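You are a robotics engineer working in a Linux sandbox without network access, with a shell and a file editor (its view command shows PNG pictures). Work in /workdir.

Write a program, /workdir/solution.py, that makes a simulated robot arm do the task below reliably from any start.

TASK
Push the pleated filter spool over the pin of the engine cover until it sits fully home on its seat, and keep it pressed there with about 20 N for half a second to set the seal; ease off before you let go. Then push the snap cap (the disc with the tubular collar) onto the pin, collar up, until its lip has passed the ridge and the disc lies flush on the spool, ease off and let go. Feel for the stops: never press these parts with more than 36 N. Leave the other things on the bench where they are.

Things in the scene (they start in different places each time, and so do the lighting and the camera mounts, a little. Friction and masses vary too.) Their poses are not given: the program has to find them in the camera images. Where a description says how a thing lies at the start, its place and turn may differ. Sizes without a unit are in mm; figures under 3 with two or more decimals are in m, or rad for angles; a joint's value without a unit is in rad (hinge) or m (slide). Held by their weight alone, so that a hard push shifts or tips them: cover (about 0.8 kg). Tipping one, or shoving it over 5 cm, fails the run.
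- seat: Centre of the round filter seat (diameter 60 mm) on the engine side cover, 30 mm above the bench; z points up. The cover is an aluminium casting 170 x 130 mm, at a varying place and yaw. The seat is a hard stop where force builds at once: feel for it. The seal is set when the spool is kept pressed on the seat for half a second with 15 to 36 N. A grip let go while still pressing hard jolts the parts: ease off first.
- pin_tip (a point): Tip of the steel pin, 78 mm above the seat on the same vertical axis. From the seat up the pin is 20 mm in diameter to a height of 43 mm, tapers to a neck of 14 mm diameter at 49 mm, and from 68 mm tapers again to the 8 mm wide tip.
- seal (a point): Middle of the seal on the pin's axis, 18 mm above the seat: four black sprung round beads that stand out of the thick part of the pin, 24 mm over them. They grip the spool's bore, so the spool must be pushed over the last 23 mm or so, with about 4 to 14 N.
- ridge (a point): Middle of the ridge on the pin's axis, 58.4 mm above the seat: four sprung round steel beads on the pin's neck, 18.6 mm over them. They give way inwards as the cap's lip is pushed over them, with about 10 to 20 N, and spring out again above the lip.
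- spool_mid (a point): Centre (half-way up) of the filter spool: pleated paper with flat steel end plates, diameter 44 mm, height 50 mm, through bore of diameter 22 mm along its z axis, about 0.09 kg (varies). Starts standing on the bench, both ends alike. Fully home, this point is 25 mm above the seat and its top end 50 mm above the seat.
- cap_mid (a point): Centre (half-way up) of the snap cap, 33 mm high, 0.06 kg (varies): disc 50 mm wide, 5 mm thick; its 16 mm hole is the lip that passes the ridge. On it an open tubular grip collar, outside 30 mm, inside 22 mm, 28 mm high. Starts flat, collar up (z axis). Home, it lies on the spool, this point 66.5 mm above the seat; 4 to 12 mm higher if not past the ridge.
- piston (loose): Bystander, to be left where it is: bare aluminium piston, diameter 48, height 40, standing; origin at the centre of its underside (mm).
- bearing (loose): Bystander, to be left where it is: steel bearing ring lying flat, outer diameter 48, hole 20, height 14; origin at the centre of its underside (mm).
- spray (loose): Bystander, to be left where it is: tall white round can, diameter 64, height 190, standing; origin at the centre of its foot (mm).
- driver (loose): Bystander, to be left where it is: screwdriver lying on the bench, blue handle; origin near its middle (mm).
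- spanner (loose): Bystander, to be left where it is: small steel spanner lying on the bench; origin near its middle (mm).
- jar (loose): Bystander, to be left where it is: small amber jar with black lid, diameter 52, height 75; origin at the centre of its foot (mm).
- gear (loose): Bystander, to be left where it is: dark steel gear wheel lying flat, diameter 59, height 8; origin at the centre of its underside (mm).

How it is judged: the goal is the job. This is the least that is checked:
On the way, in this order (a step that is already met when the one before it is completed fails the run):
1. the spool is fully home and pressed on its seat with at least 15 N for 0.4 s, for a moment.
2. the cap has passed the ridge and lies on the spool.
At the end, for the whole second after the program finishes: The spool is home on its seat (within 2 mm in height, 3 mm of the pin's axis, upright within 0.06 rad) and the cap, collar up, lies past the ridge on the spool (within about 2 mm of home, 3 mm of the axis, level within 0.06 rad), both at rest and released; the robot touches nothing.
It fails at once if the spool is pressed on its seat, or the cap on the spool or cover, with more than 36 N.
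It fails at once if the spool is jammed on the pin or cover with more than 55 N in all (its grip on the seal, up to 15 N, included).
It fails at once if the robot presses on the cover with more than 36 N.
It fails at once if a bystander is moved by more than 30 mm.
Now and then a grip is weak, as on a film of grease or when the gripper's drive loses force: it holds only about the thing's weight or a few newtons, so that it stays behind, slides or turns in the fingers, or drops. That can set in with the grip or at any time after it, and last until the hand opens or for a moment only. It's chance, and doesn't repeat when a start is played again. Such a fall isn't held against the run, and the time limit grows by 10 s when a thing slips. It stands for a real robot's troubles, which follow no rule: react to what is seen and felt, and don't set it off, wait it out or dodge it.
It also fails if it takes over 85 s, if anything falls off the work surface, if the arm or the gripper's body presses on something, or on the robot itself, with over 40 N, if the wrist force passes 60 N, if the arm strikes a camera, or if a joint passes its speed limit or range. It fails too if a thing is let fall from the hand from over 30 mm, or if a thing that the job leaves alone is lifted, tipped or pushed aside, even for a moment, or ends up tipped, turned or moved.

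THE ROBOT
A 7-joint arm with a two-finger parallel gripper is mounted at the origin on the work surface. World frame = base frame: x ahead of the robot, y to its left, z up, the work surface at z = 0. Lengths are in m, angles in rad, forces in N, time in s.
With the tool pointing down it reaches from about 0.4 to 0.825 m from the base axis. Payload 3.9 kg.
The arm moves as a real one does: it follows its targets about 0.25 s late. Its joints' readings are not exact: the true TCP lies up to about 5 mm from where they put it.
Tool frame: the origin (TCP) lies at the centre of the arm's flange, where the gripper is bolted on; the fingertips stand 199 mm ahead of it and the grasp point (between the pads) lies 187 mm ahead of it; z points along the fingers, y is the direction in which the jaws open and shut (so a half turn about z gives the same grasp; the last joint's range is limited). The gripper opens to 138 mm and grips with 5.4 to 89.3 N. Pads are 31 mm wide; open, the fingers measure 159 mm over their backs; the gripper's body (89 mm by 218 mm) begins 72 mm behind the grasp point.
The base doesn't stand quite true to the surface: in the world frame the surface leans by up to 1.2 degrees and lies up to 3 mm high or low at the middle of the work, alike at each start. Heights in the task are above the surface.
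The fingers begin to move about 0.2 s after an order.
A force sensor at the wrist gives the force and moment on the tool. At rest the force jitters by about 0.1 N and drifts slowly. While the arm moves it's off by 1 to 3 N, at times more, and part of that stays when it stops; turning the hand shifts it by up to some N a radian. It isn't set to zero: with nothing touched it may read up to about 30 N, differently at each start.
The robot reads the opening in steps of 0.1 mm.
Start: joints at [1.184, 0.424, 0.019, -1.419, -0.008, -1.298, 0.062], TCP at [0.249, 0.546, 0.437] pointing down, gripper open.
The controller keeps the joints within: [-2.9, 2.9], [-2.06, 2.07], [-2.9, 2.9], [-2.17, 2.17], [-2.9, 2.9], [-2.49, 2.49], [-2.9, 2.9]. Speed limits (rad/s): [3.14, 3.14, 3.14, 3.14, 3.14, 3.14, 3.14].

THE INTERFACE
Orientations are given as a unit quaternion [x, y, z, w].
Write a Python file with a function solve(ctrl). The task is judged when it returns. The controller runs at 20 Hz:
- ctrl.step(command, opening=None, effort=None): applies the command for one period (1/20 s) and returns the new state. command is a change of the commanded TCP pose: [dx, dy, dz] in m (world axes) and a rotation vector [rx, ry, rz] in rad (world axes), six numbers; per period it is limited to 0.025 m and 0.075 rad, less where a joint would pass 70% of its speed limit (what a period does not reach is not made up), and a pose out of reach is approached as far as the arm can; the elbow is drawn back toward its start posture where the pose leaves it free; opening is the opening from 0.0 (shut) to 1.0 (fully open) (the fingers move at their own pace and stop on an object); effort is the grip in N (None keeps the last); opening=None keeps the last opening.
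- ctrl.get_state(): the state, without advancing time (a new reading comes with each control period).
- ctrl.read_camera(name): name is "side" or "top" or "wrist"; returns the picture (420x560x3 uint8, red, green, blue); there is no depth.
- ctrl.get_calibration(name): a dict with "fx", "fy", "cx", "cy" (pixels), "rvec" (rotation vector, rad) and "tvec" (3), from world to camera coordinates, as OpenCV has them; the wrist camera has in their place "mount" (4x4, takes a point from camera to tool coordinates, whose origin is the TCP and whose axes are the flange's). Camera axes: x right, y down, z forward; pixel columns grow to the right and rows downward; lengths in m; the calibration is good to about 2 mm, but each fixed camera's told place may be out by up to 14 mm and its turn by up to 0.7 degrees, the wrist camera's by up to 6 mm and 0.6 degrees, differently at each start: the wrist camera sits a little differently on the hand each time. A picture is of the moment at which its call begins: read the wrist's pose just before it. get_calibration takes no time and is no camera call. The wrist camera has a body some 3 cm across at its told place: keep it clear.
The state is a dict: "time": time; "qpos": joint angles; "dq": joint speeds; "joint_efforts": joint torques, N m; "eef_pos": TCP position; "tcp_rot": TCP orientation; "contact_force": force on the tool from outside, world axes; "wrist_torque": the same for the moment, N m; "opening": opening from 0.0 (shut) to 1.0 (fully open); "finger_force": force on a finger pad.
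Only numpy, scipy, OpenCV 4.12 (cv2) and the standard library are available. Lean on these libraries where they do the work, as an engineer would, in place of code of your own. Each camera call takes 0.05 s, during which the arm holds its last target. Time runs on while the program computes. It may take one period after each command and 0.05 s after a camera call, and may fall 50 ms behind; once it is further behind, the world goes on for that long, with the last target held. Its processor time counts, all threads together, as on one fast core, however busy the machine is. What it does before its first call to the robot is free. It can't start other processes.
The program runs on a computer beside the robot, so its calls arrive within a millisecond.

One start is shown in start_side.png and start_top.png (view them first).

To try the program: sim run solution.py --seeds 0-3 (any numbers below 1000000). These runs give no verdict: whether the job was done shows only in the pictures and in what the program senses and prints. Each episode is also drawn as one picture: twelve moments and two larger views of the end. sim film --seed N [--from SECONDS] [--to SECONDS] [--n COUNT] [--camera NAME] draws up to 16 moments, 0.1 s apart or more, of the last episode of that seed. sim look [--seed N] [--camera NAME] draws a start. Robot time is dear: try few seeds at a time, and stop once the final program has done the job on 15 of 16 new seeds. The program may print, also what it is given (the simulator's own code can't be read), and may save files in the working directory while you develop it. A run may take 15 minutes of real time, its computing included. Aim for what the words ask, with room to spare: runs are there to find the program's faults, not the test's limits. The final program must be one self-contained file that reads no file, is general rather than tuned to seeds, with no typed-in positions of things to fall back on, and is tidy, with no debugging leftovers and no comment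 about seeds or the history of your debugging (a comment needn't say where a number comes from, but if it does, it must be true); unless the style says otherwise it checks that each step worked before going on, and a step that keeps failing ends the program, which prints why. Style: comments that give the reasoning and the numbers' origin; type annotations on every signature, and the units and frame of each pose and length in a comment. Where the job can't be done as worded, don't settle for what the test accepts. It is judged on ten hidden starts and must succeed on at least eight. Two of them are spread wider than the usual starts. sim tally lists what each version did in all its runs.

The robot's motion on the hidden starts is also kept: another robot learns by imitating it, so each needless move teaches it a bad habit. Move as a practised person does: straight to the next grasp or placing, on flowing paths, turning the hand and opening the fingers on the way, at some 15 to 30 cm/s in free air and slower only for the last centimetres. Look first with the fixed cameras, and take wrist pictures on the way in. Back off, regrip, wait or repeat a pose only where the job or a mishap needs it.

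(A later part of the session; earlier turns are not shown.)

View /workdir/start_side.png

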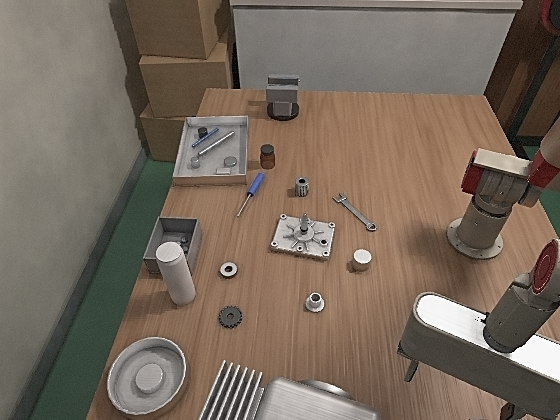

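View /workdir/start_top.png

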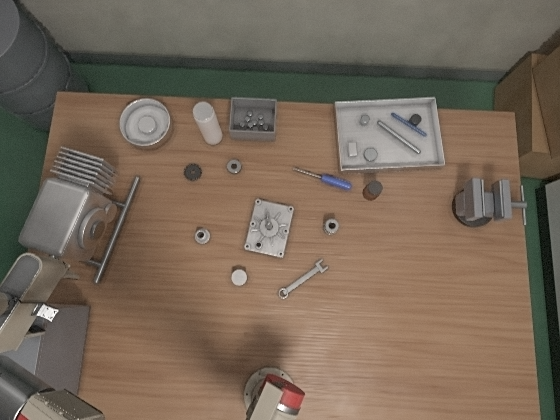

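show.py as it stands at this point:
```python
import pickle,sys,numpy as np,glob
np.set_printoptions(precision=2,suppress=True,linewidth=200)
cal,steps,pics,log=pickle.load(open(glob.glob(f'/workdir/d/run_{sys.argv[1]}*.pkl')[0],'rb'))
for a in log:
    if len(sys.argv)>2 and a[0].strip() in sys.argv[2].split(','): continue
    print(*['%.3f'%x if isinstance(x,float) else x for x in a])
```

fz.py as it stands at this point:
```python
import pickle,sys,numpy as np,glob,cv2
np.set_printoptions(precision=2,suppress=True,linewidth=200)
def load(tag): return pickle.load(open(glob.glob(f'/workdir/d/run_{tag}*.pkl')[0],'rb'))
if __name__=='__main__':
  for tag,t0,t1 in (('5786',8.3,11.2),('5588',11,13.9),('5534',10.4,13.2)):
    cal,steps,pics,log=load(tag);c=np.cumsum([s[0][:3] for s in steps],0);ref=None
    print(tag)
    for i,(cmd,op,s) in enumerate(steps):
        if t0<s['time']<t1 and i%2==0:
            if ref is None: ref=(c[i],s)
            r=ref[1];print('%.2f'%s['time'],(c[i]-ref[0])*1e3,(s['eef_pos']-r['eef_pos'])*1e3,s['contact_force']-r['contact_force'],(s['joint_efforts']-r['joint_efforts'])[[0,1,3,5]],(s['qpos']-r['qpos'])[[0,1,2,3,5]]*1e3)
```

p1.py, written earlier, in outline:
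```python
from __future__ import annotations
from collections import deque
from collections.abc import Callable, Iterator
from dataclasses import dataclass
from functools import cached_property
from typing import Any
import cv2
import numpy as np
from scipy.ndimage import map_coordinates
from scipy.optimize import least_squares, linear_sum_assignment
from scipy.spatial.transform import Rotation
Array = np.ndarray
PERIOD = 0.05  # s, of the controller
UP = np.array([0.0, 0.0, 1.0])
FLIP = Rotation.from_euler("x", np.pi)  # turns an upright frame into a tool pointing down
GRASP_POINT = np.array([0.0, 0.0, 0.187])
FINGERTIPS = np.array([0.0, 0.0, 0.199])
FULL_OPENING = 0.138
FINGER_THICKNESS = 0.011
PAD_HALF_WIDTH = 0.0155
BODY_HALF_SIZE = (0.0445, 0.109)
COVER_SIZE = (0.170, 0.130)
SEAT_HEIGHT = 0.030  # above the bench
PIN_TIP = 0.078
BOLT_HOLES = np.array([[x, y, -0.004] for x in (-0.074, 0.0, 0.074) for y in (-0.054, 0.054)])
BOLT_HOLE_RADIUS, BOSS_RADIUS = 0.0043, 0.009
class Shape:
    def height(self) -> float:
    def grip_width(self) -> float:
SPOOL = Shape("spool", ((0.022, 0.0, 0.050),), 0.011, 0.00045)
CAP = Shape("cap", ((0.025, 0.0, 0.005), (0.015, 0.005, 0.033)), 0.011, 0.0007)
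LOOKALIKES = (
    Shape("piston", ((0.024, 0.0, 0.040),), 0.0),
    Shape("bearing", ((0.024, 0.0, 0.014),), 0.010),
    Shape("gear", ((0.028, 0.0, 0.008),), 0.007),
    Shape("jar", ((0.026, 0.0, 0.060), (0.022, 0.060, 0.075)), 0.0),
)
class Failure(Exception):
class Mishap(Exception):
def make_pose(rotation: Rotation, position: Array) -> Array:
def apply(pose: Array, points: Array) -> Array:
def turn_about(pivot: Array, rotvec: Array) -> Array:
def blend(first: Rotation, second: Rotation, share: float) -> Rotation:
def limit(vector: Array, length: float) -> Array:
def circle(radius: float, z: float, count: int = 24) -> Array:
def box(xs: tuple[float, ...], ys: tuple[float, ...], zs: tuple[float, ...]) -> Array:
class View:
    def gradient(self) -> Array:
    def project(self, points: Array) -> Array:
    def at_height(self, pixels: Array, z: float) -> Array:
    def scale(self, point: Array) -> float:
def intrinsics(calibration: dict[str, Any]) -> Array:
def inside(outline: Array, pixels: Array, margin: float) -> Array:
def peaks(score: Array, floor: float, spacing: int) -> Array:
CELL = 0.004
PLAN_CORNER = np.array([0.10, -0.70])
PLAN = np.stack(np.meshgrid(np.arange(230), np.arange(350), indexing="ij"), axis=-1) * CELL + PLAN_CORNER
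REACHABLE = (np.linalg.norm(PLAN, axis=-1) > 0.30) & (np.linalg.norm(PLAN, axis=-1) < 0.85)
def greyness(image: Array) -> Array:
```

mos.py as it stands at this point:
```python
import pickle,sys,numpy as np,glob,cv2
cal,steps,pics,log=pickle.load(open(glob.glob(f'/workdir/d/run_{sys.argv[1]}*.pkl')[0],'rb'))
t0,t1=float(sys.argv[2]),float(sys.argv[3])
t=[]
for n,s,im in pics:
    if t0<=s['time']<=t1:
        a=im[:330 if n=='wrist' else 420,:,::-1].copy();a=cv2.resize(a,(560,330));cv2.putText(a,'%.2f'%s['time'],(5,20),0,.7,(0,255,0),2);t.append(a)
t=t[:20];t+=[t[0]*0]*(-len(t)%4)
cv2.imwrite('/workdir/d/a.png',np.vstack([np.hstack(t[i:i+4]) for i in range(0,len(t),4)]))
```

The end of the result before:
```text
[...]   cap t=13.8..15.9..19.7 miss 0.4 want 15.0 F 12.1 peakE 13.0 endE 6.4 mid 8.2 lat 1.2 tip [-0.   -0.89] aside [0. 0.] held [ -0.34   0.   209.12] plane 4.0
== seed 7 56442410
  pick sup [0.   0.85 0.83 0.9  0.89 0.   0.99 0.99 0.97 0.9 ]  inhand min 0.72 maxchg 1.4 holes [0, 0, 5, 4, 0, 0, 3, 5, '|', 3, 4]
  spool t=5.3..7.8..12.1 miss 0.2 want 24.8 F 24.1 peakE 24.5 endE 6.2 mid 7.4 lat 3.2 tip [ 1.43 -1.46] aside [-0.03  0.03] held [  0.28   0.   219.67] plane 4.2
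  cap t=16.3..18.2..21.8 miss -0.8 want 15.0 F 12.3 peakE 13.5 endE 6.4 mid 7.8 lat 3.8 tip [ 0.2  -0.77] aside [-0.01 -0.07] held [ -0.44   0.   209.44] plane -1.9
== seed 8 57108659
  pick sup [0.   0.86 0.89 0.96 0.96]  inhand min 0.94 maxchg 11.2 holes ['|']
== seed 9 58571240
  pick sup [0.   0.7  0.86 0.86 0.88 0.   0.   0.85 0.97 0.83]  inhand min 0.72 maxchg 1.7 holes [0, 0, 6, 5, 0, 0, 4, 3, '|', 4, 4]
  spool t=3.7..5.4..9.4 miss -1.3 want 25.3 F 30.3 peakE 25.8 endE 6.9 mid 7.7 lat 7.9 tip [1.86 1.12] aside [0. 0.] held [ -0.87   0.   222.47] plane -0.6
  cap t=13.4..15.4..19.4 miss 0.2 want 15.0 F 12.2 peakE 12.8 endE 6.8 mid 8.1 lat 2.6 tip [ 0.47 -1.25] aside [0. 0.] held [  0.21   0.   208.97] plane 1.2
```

```bash
cd /workdir; python3 show.py 5710; python3 - <<'E'
from fz import *
from p1 import *
cal,steps,pics,log=load('5710')
for cmd,op,s in steps[-26:]: print('%.2f'%s['time'],cmd[:3]*1e3,apply(make_pose(Rotation.from_quat(s['tcp_rot']),s['eef_pos']),GRASP_POINT)*1e3,s['contact_force'],'%.1f %.1f %.1f'%(op*138,s['opening']*138,s['finger_force']))
E
python3 mos.py 5710 2 5; python3 show.py 5786 pick,carry | awk '$2<11' | awk '$1!="P"||NR%3==0'; python3 show.py 5534 pick,carry | awk '$2>8 && $2<17.5' | awk '$1!="P"||NR%3==0'
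```

View /workdir/d/a.png

```text
pick 0.758 0.369 0.000 [423.39 341.83   0.  ] [636. -52.  30.] [0. 0. 0. 0. 0.]
pick 1.158 0.265 0.862 [420.7  352.34  -8.8 ] [636. -52.  30.] [0. 0. 0. 0. 0.]
pick 1.608 0.148 0.888 [420.41 352.79 -10.48] [636. -52.  30.] [0. 0. 0. 0. 0.]
pick 1.908 0.076 0.962 [420.02 353.37 -10.99] [636. -52.  30.] [0. 0. 0. 0. 0.]
pick 2.158 0.034 0.962 [419.9  353.97 -10.34] [636. -52.  30.] [0. 0. 0. 0. 0.]
grip 3.158 0.044 35.044 [0.49 0.44 0.45] [ -0.81   0.   222.44] plane -9.945
inhand 3.558 0.944 [  0.03  -0.45 233.59] [-0.75  1.07] [ 0.84 -0.   11.15]
2.91 [-0.15  0.03  0.13] [421.86 353.29  26.85] [-0.64  1.12 11.05] 36.0 68.0 0.0
2.96 [-0.11 -0.    0.11] [421.38 353.66  26.27] [-0.18  0.98 11.05] 36.0 68.0 0.0
3.01 [-0.07 -0.04  0.09] [421.03 353.88  25.92] [-0.35  0.81 11.36] 36.0 68.0 0.0
3.06 [-0.04 -0.06  0.06] [420.83 353.99  25.74] [-0.48  0.75 11.52] 36.0 62.0 0.0
3.11 [-0.02 -0.06  0.03] [420.67 354.05  25.6 ] [-0.26  0.79 11.69] 36.0 51.1 0.0
3.16 [-0.01 -0.06  0.01] [420.64 353.99  25.5 ] [-0.13  1.3  11.74] 36.0 43.7 35.0
3.26 [-0.02 -0.04  5.25] [420.63 353.99  25.47] [-0.56  1.37 14.76] 36.0 43.6 35.0
3.31 [-0.02 -0.03  5.28] [420.65 353.98  25.44] [-0.33  1.18 14.31] 36.0 43.6 35.0
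3.36 [-0.02 -0.02  7.07] [420.62 353.83  25.16] [-0.02  1.6  11.91] 36.0 44.2 9.2
3.41 [-0.01 -0.01  8.85] [420.53 353.62  25.24] [-0.12  1.25 10.33] 36.0 44.3 7.4
3.46 [ 0.17 -0.33 10.6 ] [420.   352.88  27.06] [-0.27  2.17  9.98] 36.0 44.2 7.1
3.51 [ 1.19 -2.21 12.05] [418.17 350.96  31.2 ] [-0.6   1.    9.64] 36.0 42.9 7.2
3.56 [ 2.4  -4.46 12.  ] [415.79 348.88  37.17] [-0.77  1.87  8.87] 36.0 42.9 7.2
3.66 [ -1.95   3.79 -23.62] [416.41 347.89  54.7 ] [ 0.27  1.23 12.  ] 36.0 42.2 6.7
3.71 [-0.62  1.14 -4.4 ] [418.43 347.6   63.  ] [ 0.48 -0.18 15.09] 36.0 38.2 0.0
3.76 [ 0.01  0.95 -3.72] [420.65 347.65  66.42] [ 0.73  0.2  14.78] 36.0 36.8 0.0
3.81 [-0.25  0.73 -4.79] [421.63 348.44  65.32] [0.64 0.56 9.75] 36.0 36.3 0.0
3.86 [-0.22  0.45 -3.96] [421.52 349.43  65.44] [ 0.44  0.55 12.25] 36.0 36.1 0.0
3.91 [-0.16  0.31 -3.29] [421.87 350.67  64.09] [ 0.47  0.73 12.46] 36.0 36.0 0.0
3.96 [-0.13  0.2  -2.59] [423.05 352.32  60.58] [ 0.48  1.52 10.85] 36.0 36.0 0.0
4.01 [-0.13  0.09 -1.82] [424.15 354.04  57.43] [-0.5   1.45 12.32] 36.0 36.0 0.0
4.06 [-0.12 -0.05 -0.5 ] [424.65 355.03  55.07] [-3.26  0.21 33.69] 36.0 36.0 11.1
4.11 [-0.16 -0.11 -0.23] [424.7  355.03  54.69] [-7.09 -2.2  49.26] 36.0 36.0 18.7
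4.16 [-0.21 -0.13 -0.38] [424.78 355.16  54.42] [-9.59 -2.65 59.37] 36.0 36.0 23.7
4.21 [-0.25 -0.14 -0.54] [424.8  355.27  54.33] [-10.88  -2.73  64.16] 36.0 36.0 26.1
4.26 [-0.28 -0.15 -0.7 ] [424.8  355.54  54.26] [-11.63  -3.72  70.45] 36.0 36.0 29.2
grip 3.475 0.043 35.092 [ 0.7  -0.03  0.25] [ -0.64   0.   222.25] plane -9.843
inhand 3.875 0.939 [ -0.56   0.05 222.19] [0.15 0.28] [ 0.08  0.   -0.06]
inhand 4.175 0.902 [ -0.58   0.02 222.14] [0.24 0.31] [ 0.07  0.   -0.1 ]
inhand 4.825 0.732 [ -0.9    1.15 222.55] [ 0.58 -0.98] [-0.26  0.    0.3 ]
inhand 5.175 0.691 [ -0.98   1.07 223.22] [ 0.45 -0.61] [-0.34  0.    0.97]
P 5.375 [  0.71  11.13 110.94  89.06] [-0.6   1.41  1.12] 31.000 [0. 0.] 42.634 34.969
P 5.525 [  2.76   1.01 100.22  80.06] [-1.21 -0.33  0.15] 31.000 [0. 0.] 42.634 34.969
inhand 5.675 0.630 [ -1.72   0.65 224.01] [ 0.9  -0.01] [-1.08  0.    1.77]
hover 5.675 5 [569.86  42.02  27.03] [-0.35 -0.4   0.65  0.31 -0.16]
P 5.775 [-0.32 -0.85 83.26 68.06] [ 0.39 -0.42  0.39] 31.000 [0. 0.] 42.634 34.969
P 5.925 [-0.18 -0.47 75.62 59.06] [-0.32 -0.25  0.36] 31.000 [0. 0.] 42.634 34.969
P 6.075 [-0.02 -0.26 67.34 50.06] [-0.6   0.48  0.59] 31.000 [0. 0.] 42.634 34.970
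P 6.225 [ 0.05 -0.2  58.54 41.06] [0.16 0.29 0.01] 31.000 [0. 0.] 42.634 34.969
inhand 6.375 0.716 [ -0.98   1.24 222.99] [ 0.19 -0.69] [-0.34  0.    0.74]
P 6.525 [-0.07 -0.2  41.08 26.06] [ 0.32 -0.3  -0.71] 31.000 [0. 0.] 42.634 34.969
P 6.675 [ 0.07 -0.41 33.78 17.06] [-0.27 -0.19 -0.43] 31.000 [0. 0.] 42.634 34.970
P 6.825 [ 0.02 -0.56 25.38  8.25] [ 0.67 -0.08  0.71] 31.000 [0. 0.] 42.634 34.970
P 6.975 [-0.22 -1.05 17.49  4.48] [-2.59 -1.1   7.41] 31.000 [-0.06 -0.02] 42.634 34.972
inhand 7.025 0.654 [ -1.19   0.2  222.54] [0.67 0.47] [-0.54  0.    0.29]
P 7.125 [-0.27 -0.99 10.43  3.26] [-1.49 -0.92  5.53] 25.531 [-0.06 -0.02] 42.634 34.974
P 7.275 [-0.26 -0.99  6.38  2.24] [-2.25 -1.95  5.73] 25.349 [-0.16 -0.1 ] 42.634 34.975
P 7.425 [-0.21 -0.94  4.16  1.35] [-2.13 -1.94  4.7 ] 25.072 [-0.32 -0.21] 42.634 34.975
P 7.575 [-0.02 -0.68  2.9   0.46] [-1.73 -1.77  5.24] 25.048 [-0.35 -0.24] 42.634 34.976
P 7.725 [ 1.37 -0.2   1.51 -1.19] [ 0.68 -2.01  0.28] 25.048 [-0.35 -0.24] 42.911 5.041
P 7.875 [ 1.97 -0.03  0.43 -2.56] [ 0.47 -1.93  0.98] 25.048 [-0.35 -0.24] 42.911 4.693
P 8.025 [ 1.37 -0.1  -0.84 -3.91] [ 0.98 -1.76  1.33] 25.048 [-0.35 -0.24] 42.911 4.693
P 8.175 [ 0.46 -0.13 -2.1  -5.13] [ 0.41 -1.37  3.11] 25.048 [-0.35 -0.24] 42.634 35.009
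P 8.325 [ 0.49 -0.14 -2.84 -6.13] [ 0.53 -1.12  4.97] 25.048 [-0.35 -0.24] 42.495 35.000
regrip 8.775 0.000 0.762 [-1.32  0.08  2.48]
grip 9.675 0.043 35.081 [1.5  0.05 2.08] [ -1.57   0.   224.07] plane 32.485
P 9.825 [ 0.21 -0.55  2.42 -2.3 ] [-0.36 -0.23 -0.33] 25.048 [0. 0.] 42.495 35.000
P 9.975 [ 0.28 -0.51  2.36 -3.51] [-1.73 -0.76  1.57] 25.048 [0. 0.] 42.495 35.000
P 10.125 [ 1.5  -0.22  2.3  -4.68] [-2.57 -1.12  2.61] 25.048 [0. 0.] 42.495 35.000
P 10.275 [ 3.08  0.19  2.07 -5.6 ] [-4.02 -0.79  8.25] 25.048 [0. 0.] 42.495 35.000
P 10.425 [ 3.05  0.17  1.95 -5.87] [-6.22 -0.65 14.58] 25.048 [0. 0.] 42.495 35.000
P 10.575 [ 4.36  0.32  1.85 -6.45] [-5.35 -0.68 15.2 ] 25.048 [0. 0.] 42.495 35.000
P 10.725 [ 4.36  0.33  1.82 -6.85] [-6.21 -0.54 17.17] 25.048 [0. 0.] 42.495 35.000
P 10.875 [ 4.36  0.31  1.8  -7.13] [-7.37 -0.81 19.15] 25.048 [0. 0.] 42.495 35.000
P 8.125 [-0.19 -0.5  58.44 40.96] [-0.66 -0.51  0.83] 31.000 [0. 0.] 44.018 17.109
inhand 8.275 0.867 [ -0.26   0.63 220.61] [ 0.2  -0.43] [-0.11  0.   -0.04]
P 8.425 [-0.4  -0.49 41.11 25.96] [-0.77 -0.87  0.11] 31.000 [0. 0.] 44.018 17.109
P 8.575 [-0.15 -0.48 33.83 16.96] [0.22 0.04 0.24] 31.000 [0. 0.] 44.018 17.109
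P 8.725 [-0.18 -0.48 25.42  8.08] [-0.11  0.13 -0.14] 31.000 [0. 0.] 44.018 17.109
P 8.875 [-0.1  -0.48 17.18  4.18] [-1.14 -0.2   4.91] 31.000 [0. 0.] 43.741 35.132
inhand 8.925 0.827 [ -0.82   0.31 217.81] [ 1.1  -0.12] [-0.68  0.   -2.84]
P 9.025 [-0.1  -0.62 10.32  3.06] [0.22 0.36 4.56] 24.564 [0. 0.] 43.603 35.000
P 9.175 [-0.13 -0.6   6.27  2.09] [-0.41 -0.19  5.01] 24.721 [0. 0.] 43.603 35.002
P 9.325 [-0.14 -0.6   4.13  1.21] [-0.92 -0.19  4.49] 24.564 [0. 0.] 43.603 35.001
P 9.475 [-0.16 -0.61  2.82  0.23] [-0.78 -0.28  4.23] 24.596 [0. 0.] 43.603 35.001
P 9.625 [-0.16 -0.58  1.81 -0.93] [-0.54 -0.11  4.5 ] 24.596 [0. 0.] 43.603 35.002
P 9.775 [-0.16 -0.58  0.74 -2.08] [-0.52 -0.09  4.91] 24.596 [0. 0.] 43.603 35.001
P 9.925 [-0.18 -0.58 -0.41 -3.25] [-0.27 -0.31  4.7 ] 24.596 [0. 0.] 43.603 35.001
P 10.075 [-0.18 -0.57 -1.56 -4.42] [-0.24  0.22  4.57] 24.596 [0. 0.] 43.603 35.002
P 10.225 [-0.2  -0.56 -2.74 -5.57] [-0.32 -0.43  4.54] 24.596 [0. 0.] 43.603 35.002
P 10.375 [-0.3  -0.6  -3.23 -6.34] [-1.   -0.16  8.94] 24.596 [0. 0.] 43.603 35.005
P 10.525 [-0.38 -0.61 -3.33 -6.88] [-1.24  0.13 12.53] 24.596 [0. 0.] 43.603 35.008
P 10.675 [-0.4  -0.63 -3.38 -7.29] [-1.89  0.26 15.68] 24.596 [0. 0.] 43.603 35.010
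P 10.825 [-0.39 -0.63 -3.41 -7.56] [-2.62  0.38 18.37] 24.596 [0. 0.] 43.603 35.012
P 10.975 [-0.4  -0.64 -3.47 -7.77] [-3.02  0.45 20.03] 24.596 [0. 0.] 43.603 35.014
P 11.125 [-0.39 -0.65 -3.48 -7.93] [-3.38  0.65 21.38] 24.596 [0. 0.] 43.603 35.015
E 11.275 0.007 [-3.74  0.66 22.39]
E 11.325 0.001 [-3.83  0.62 22.46]
E 11.375 0.002 [-3.87  0.74 22.64]
E 11.425 -0.003 [-3.98  0.69 22.72]
E 11.475 0.006 [-4.05  0.77 22.79]
E 11.525 0.006 [-3.34  0.7  22.2 ]
E 11.575 0.010 [-2.3   0.72 21.12]
E 11.625 0.023 [-1.14  0.71 20.12]
E 11.675 0.026 [-1.15  0.57 20.14]
E 11.725 0.026 [-1.08  0.63 20.39]
E 11.775 0.047 [-1.1   0.45 18.07]
E 11.825 0.071 [-1.02  0.36 16.34]
E 11.875 0.102 [-0.67  0.25 14.12]
E 11.925 0.125 [ 0.24  0.21 12.11]
E 11.975 0.150 [ 0.86  0.12 10.31]
E 12.025 0.163 [1.35 0.01 8.92]
E 12.075 0.176 [ 1.88 -0.1   7.75]
E 12.125 0.193 [ 2.18 -0.03  6.9 ]
regrip 12.475 0.000 0.769 [-1.    0.05  3.88]
grip 13.075 0.044 35.060 [1.99 0.19 1.54] [ -2.2    0.   223.52] plane 33.881
P 13.225 [ 0.01 -0.19  3.89 -0.73] [-0.05  0.12 -1.17] 24.560 [0. 0.] 43.603 35.000
P 13.375 [ 0.01 -0.18  3.89 -2.18] [-0.14 -0.16 -0.44] 24.502 [0. 0.] 43.603 34.999
P 13.525 [ 0.   -0.19  3.85 -3.28] [-0.24  0.17  0.85] 20.854 [0. 0.] 43.603 35.000
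P 13.675 [-0.   -0.25  3.67 -3.45] [-2.8   0.96 13.81] 24.502 [-0.11  0.03] 43.603 35.007
P 13.825 [ 0.01 -0.26  3.63 -3.68] [-4.17  0.89 17.36] 24.560 [-0.54  0.15] 43.603 35.009
P 13.975 [ 0.03 -0.26  3.62 -4.07] [-4.88  1.04 17.91] 24.596 [-1.15  0.28] 43.603 35.009
P 14.125 [ 0.05 -0.25  3.61 -4.42] [-5.56  1.08 18.64] 24.716 [-1.91  0.42] 43.603 35.009
P 14.275 [ 0.4  -0.28  3.62 -4.79] [-5.72  0.89 18.47] 24.910 [-2.78  0.57] 43.603 35.008
P 14.425 [ 1.2  -0.36  3.62 -5.36] [-5.48  0.51 18.84] 27.094 [-3.5   0.64] 43.603 35.008
P 14.575 [ 1.66 -0.38  3.62 -6.28] [-5.99 -0.01 18.82] 31.000 [-4.41  0.68] 43.603 35.008
P 14.725 [ 2.68 -0.43  3.58 -6.75] [-5.64  0.61 22.52] 31.000 [-4.95  0.7 ] 43.603 35.011
P 14.875 [ 2.71 -0.44  3.51 -5.44] [-6.01  0.75 27.6 ] 31.000 [-4.95  0.69] 43.603 35.013
P 15.025 [ 2.72 -0.44  3.49 -5.5 ] [-6.06  0.76 28.97] 31.000 [-4.95  0.69] 43.603 35.013
P 15.175 [ 2.73 -0.45  3.5  -5.98] [-5.93  0.6  28.88] 31.000 [-4.95  0.68] 43.603 35.015
P 15.325 [ 2.72 -0.45  3.5  -6.11] [-6.02  0.7  28.96] 31.000 [-4.95  0.68] 43.603 35.015
P 15.475 [ 2.72 -0.45  3.5  -6.25] [-6.01  0.69 28.9 ] 31.000 [-4.95  0.68] 43.603 35.015
P 15.625 [ 2.72 -0.46  3.5  -6.39] [-5.89  0.68 28.94] 31.000 [-4.95  0.68] 43.603 35.016
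P 15.775 [ 2.72 -0.45  3.49 -6.54] [-5.9   0.74 28.89] 31.000 [-4.96  0.67] 43.603 35.016
P 15.925 [ 2.72 -0.45  3.49 -6.68] [-6.14  0.68 29.06] 31.000 [-4.96  0.67] 43.603 35.015
P 16.075 [ 2.72 -0.45  3.49 -6.79] [-6.36  0.73 29.21] 31.000 [-4.96  0.67] 43.603 35.015
P 16.225 [ 2.74 -0.46  3.49 -6.89] [-6.54  0.69 29.48] 31.000 [-4.96  0.67] 43.603 35.016
P 16.375 [ 2.74 -0.46  3.47 -6.32] [-6.21  0.49 31.33] 31.000 [-4.96  0.67] 43.603 35.018
P 16.525 [ 2.74 -0.47  3.47 -6.38] [-6.23  0.57 31.39] 31.000 [-4.96  0.67] 43.603 35.019
P 16.675 [ 2.74 -0.46  3.47 -6.48] [-6.32  0.53 31.41] 31.000 [-4.96  0.67] 43.603 35.019
inhand 16.825 0.955 [ -2.67  -0.05 223.17] [0.99 0.46] [-0.47 -0.   -0.35]
home 16.825 spool 3.468 [-6.21  0.52 31.38] 31.000
E 16.925 0.004 [-6.28  0.62 31.39]
E 16.975 -0.003 [-6.22  0.52 31.41]
E 17.025 -0.001 [-6.19  0.53 31.38]
E 17.075 0.002 [-6.27  0.54 31.47]
E 17.125 0.031 [-5.54  0.27 27.97]
E 17.175 0.080 [-4.52  0.36 24.13]
E 17.225 0.125 [-2.76  0.44 20.17]
E 17.275 0.179 [-1.05  0.46 16.09]
E 17.325 0.209 [ 0.12  0.41 13.6 ]
E 17.375 0.226 [ 0.06  0.62 12.02]
E 17.425 0.247 [-0.13  0.4  11.25]
E 17.475 0.255 [ 0.06 -0.19 10.11]
```

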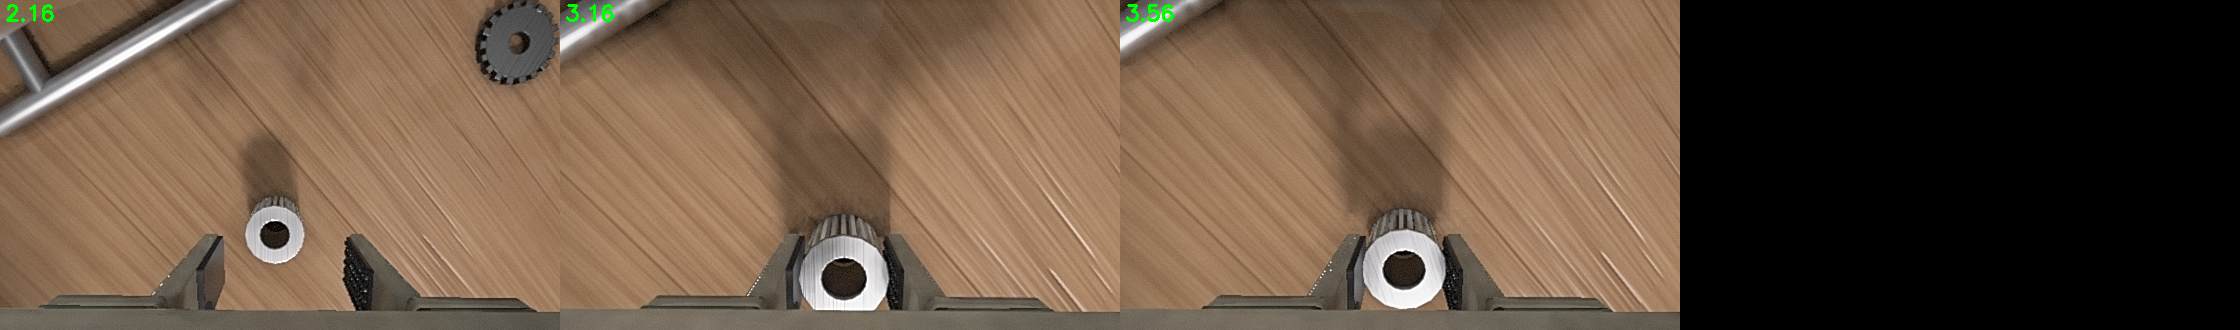

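```bash
cd /workdir; python3 show.py 5857 pick,carry | awk '$2>7.9 && $2<9.8'; python3 show.py 5633 pick | awk '$2>6.4 && $2<8.2'
```

```text
P 7.908 [ 0.45 -0.56  1.25 -1.26] [-0.15  0.06  5.35] 25.333 [0. 0.] 43.187 34.999
P 7.958 [ 0.43 -0.57  0.9  -1.62] [0.02 0.33 5.77] 25.333 [0. 0.] 43.187 34.999
P 8.008 [ 0.43 -0.57  0.52 -2.02] [ 0.07 -0.01  5.2 ] 25.333 [0. 0.] 43.187 34.999
P 8.058 [ 0.43 -0.58  0.12 -2.4 ] [0.19 0.02 5.44] 25.333 [0. 0.] 43.187 35.000
P 8.108 [ 0.41 -0.58 -0.27 -2.82] [-0.13 -0.36  4.77] 25.333 [0. 0.] 43.187 34.998
P 8.158 [ 0.4  -0.58 -0.68 -3.21] [ 0.02 -0.17  5.04] 25.333 [0. 0.] 43.187 35.000
P 8.208 [ 0.39 -0.62 -0.99 -3.51] [-0.38 -0.5   6.5 ] 25.333 [0. 0.] 43.187 35.001
P 8.258 [ 0.37 -0.63 -1.02 -3.76] [-0.43 -0.39  7.93] 25.333 [0. 0.] 43.187 35.002
P 8.308 [ 0.37 -0.64 -1.05 -3.98] [-0.78 -0.33  9.38] 25.333 [0. 0.] 43.187 35.003
P 8.358 [ 0.37 -0.65 -1.07 -4.15] [-1.38 -0.6  11.06] 25.333 [0. 0.] 43.187 35.005
P 8.408 [ 0.38 -0.67 -1.09 -4.3 ] [-1.87 -0.76 12.69] 25.333 [0. 0.] 43.187 35.006
P 8.458 [ 0.37 -0.66 -1.12 -4.41] [-2.19 -0.85 14.33] 25.333 [0. 0.] 43.187 35.007
P 8.508 [ 0.38 -0.67 -1.13 -4.5 ] [-2.58 -1.05 15.94] 25.333 [0. 0.] 43.187 35.009
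P 8.558 [ 0.38 -0.68 -1.15 -4.58] [-2.97 -1.16 17.3 ] 25.333 [0. 0.] 43.187 35.010
P 8.608 [ 0.38 -0.69 -1.18 -4.63] [-3.4  -1.18 18.64] 25.333 [0. 0.] 43.187 35.012
P 8.658 [ 0.39 -0.69 -1.18 -4.67] [-3.64 -1.17 19.91] 25.333 [0. 0.] 43.187 35.013
P 8.708 [ 0.39 -0.71 -1.2  -4.48] [-4.09 -1.28 21.16] 25.333 [0. 0.] 43.187 35.014
P 8.758 [ 0.38 -0.71 -1.22 -4.16] [-4.29 -1.37 22.23] 25.333 [0. 0.] 43.187 35.016
P 8.808 [ 0.4  -0.71 -1.21 -3.65] [-4.39 -1.41 23.38] 25.333 [0. 0.] 43.187 35.016
P 8.858 [ 0.38 -0.72 -1.24 -3.37] [-4.57 -1.54 24.22] 25.333 [0. 0.] 43.187 35.017
P 8.908 [ 0.38 -0.73 -1.25 -3.08] [-4.83 -1.61 25.24] 25.333 [0. 0.] 43.187 35.018
P 8.958 [ 0.39 -0.72 -1.25 -2.91] [-5.42 -1.8  25.86] 25.333 [0. 0.] 43.187 35.019
P 9.008 [ 0.38 -0.71 -1.26 -2.71] [-5.72 -1.98 26.53] 25.333 [0. 0.] 43.187 35.020
P 9.058 [ 0.38 -0.73 -1.27 -2.49] [-6.14 -2.17 27.26] 25.333 [0. 0.] 43.187 35.021
P 9.108 [ 0.38 -0.73 -1.29 -2.15] [-6.45 -2.4  28.05] 25.333 [0. 0.] 43.187 35.021
P 9.158 [ 0.38 -0.73 -1.29 -1.71] [-6.71 -2.35 28.91] 25.333 [0. 0.] 43.187 35.022
P 9.208 [ 0.39 -0.74 -1.3  -1.25] [-7.03 -2.66 29.74] 25.333 [0. 0.] 43.187 35.022
P 9.258 [ 0.39 -0.74 -1.3  -0.88] [-7.37 -2.81 30.27] 25.333 [0. 0.] 43.187 35.023
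P 9.308 [ 0.37 -0.75 -1.3  -0.74] [-7.1  -2.65 30.29] 25.333 [0. 0.] 43.187 35.023
inhand 9.358 0.720 [ -1.61   0.32 223.96] [0.56 0.1 ] [-0.74  0.    1.49]
home 9.358 spool -1.283 [-7.1  -2.65 30.29] 25.333
E 9.458 0.026 [-5.91 -2.24 25.83]
E 9.508 0.046 [-5.47 -2.22 24.82]
E 9.558 0.064 [-4.71 -1.94 22.94]
E 9.608 0.095 [-3.96 -1.53 20.38]
E 9.658 0.126 [-2.75 -1.16 17.54]
E 9.708 0.156 [-1.74 -0.79 15.05]
E 9.758 0.187 [-0.94 -0.39 13.07]
inhand 6.442 0.901 [  0.27   1.38 219.87] [-0.16 -1.23] [ 0.15  0.   -0.1 ]
carry 6.442 0.061 3 [547.42 -27.95  27.96] [-1.04  0.02 -0.25 -0.   -0.12]
inhand 6.792 0.817 [  0.57   0.28 219.84] [-0.44  0.03] [ 0.45  0.   -0.13]
carry 6.792 0.011 4 [547.55 -27.94  28.1 ] [-1.01 -0.1  -0.24  0.04 -0.1 ]
P 6.942 [  7.74 -10.71 109.92  88.95] [0.23 0.88 0.71] 31.000 [0. 0.] 42.772 34.995
P 6.992 [  5.41  -6.12 107.75  85.95] [1.31 0.49 0.28] 31.000 [0. 0.] 42.772 34.995
P 7.042 [  3.5   -2.18 105.48  82.95] [-0.02 -0.21 -0.04] 31.000 [0. 0.] 42.772 34.994
P 7.092 [  1.89   1.06 103.33  79.95] [-0.85  1.16 -0.1 ] 31.000 [0. 0.] 42.772 34.993
P 7.142 [  1.53   1.45 100.59  76.95] [ 0.5  -0.01  0.14] 31.000 [0. 0.] 42.772 34.995
P 7.192 [ 1.55  0.32 96.95 73.95] [ 0.36 -0.99 -0.29] 31.000 [0. 0.] 42.772 34.995
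P 7.242 [ 1.73 -0.95 93.19 70.95] [-0.47 -0.84 -0.08] 31.000 [0. 0.] 42.772 34.995
inhand 7.292 0.915 [  0.74   0.1  219.88] [-0.7   0.25] [ 0.63  0.   -0.09]
hover 7.292 3 [547.84 -27.97  28.21] [-1.04 -0.17 -0.24  0.13 -0.06]
P 7.292 [ 2.09 -2.68 89.29 70.95] [ 0.76 -0.09  0.33] 31.000 [0. 0.] 42.772 34.995
P 7.392 [ 2.27 -4.54 82.03 70.95] [ 0.01 -1.21 -0.22] 31.000 [0. 0.] 42.772 34.996
P 7.442 [ 1.72 -3.23 78.93 67.95] [-0.75  0.14 -0.79] 31.000 [0. 0.] 42.772 34.994
P 7.492 [ 1.57 -2.89 76.72 64.95] [-0.35 -0.52 -0.25] 31.000 [0. 0.] 42.772 34.994
P 7.542 [ 1.57 -2.73 75.15 61.95] [ 0.26 -0.76  0.05] 31.000 [0. 0.] 42.772 34.995
P 7.592 [ 1.53 -2.05 73.58 58.95] [-0.35 -0.76  0.59] 31.000 [0. 0.] 42.772 34.995
P 7.642 [ 1.41 -1.48 71.62 55.95] [-0.29  0.18  0.48] 31.000 [0. 0.] 42.772 34.995
P 7.692 [ 1.19 -1.11 69.35 52.95] [ 0.21 -0.42  0.59] 31.000 [0. 0.] 42.772 34.995
P 7.742 [ 1.02 -0.74 66.84 49.95] [ 0.43 -0.43  0.27] 31.000 [0. 0.] 42.772 34.995
P 7.792 [ 0.94 -0.63 64.17 46.95] [ 1.05 -0.34 -0.03] 31.000 [0. 0.] 42.772 34.995
P 7.842 [ 0.94 -0.62 61.41 43.95] [ 0.41 -0.39  0.09] 31.000 [0. 0.] 42.772 34.995
P 7.892 [ 0.92 -0.6  58.56 40.95] [0.82 0.19 0.01] 31.000 [0. 0.] 42.772 34.995
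P 7.942 [ 0.89 -0.55 55.65 37.95] [-0.42  0.53  0.05] 31.000 [0. 0.] 42.772 34.994
P 7.992 [ 0.88 -0.53 52.72 34.95] [-0.36  0.47 -0.23] 31.000 [0. 0.] 42.772 34.995
inhand 8.042 0.855 [  0.47   0.07 220.06] [-0.55  0.3 ] [0.35 0.   0.1 ]
P 8.042 [ 0.89 -0.53 49.76 31.95] [ 0.13 -0.26  0.05] 31.000 [0. 0.] 42.772 34.995
P 8.142 [ 0.82 -0.59 43.87 28.95] [ 0.45 -0.97  0.39] 31.000 [0. 0.] 42.772 34.996
P 8.192 [ 0.4  -0.72 41.31 25.95] [ 0.04 -1.11 -0.12] 31.000 [0. 0.] 42.772 34.995
```

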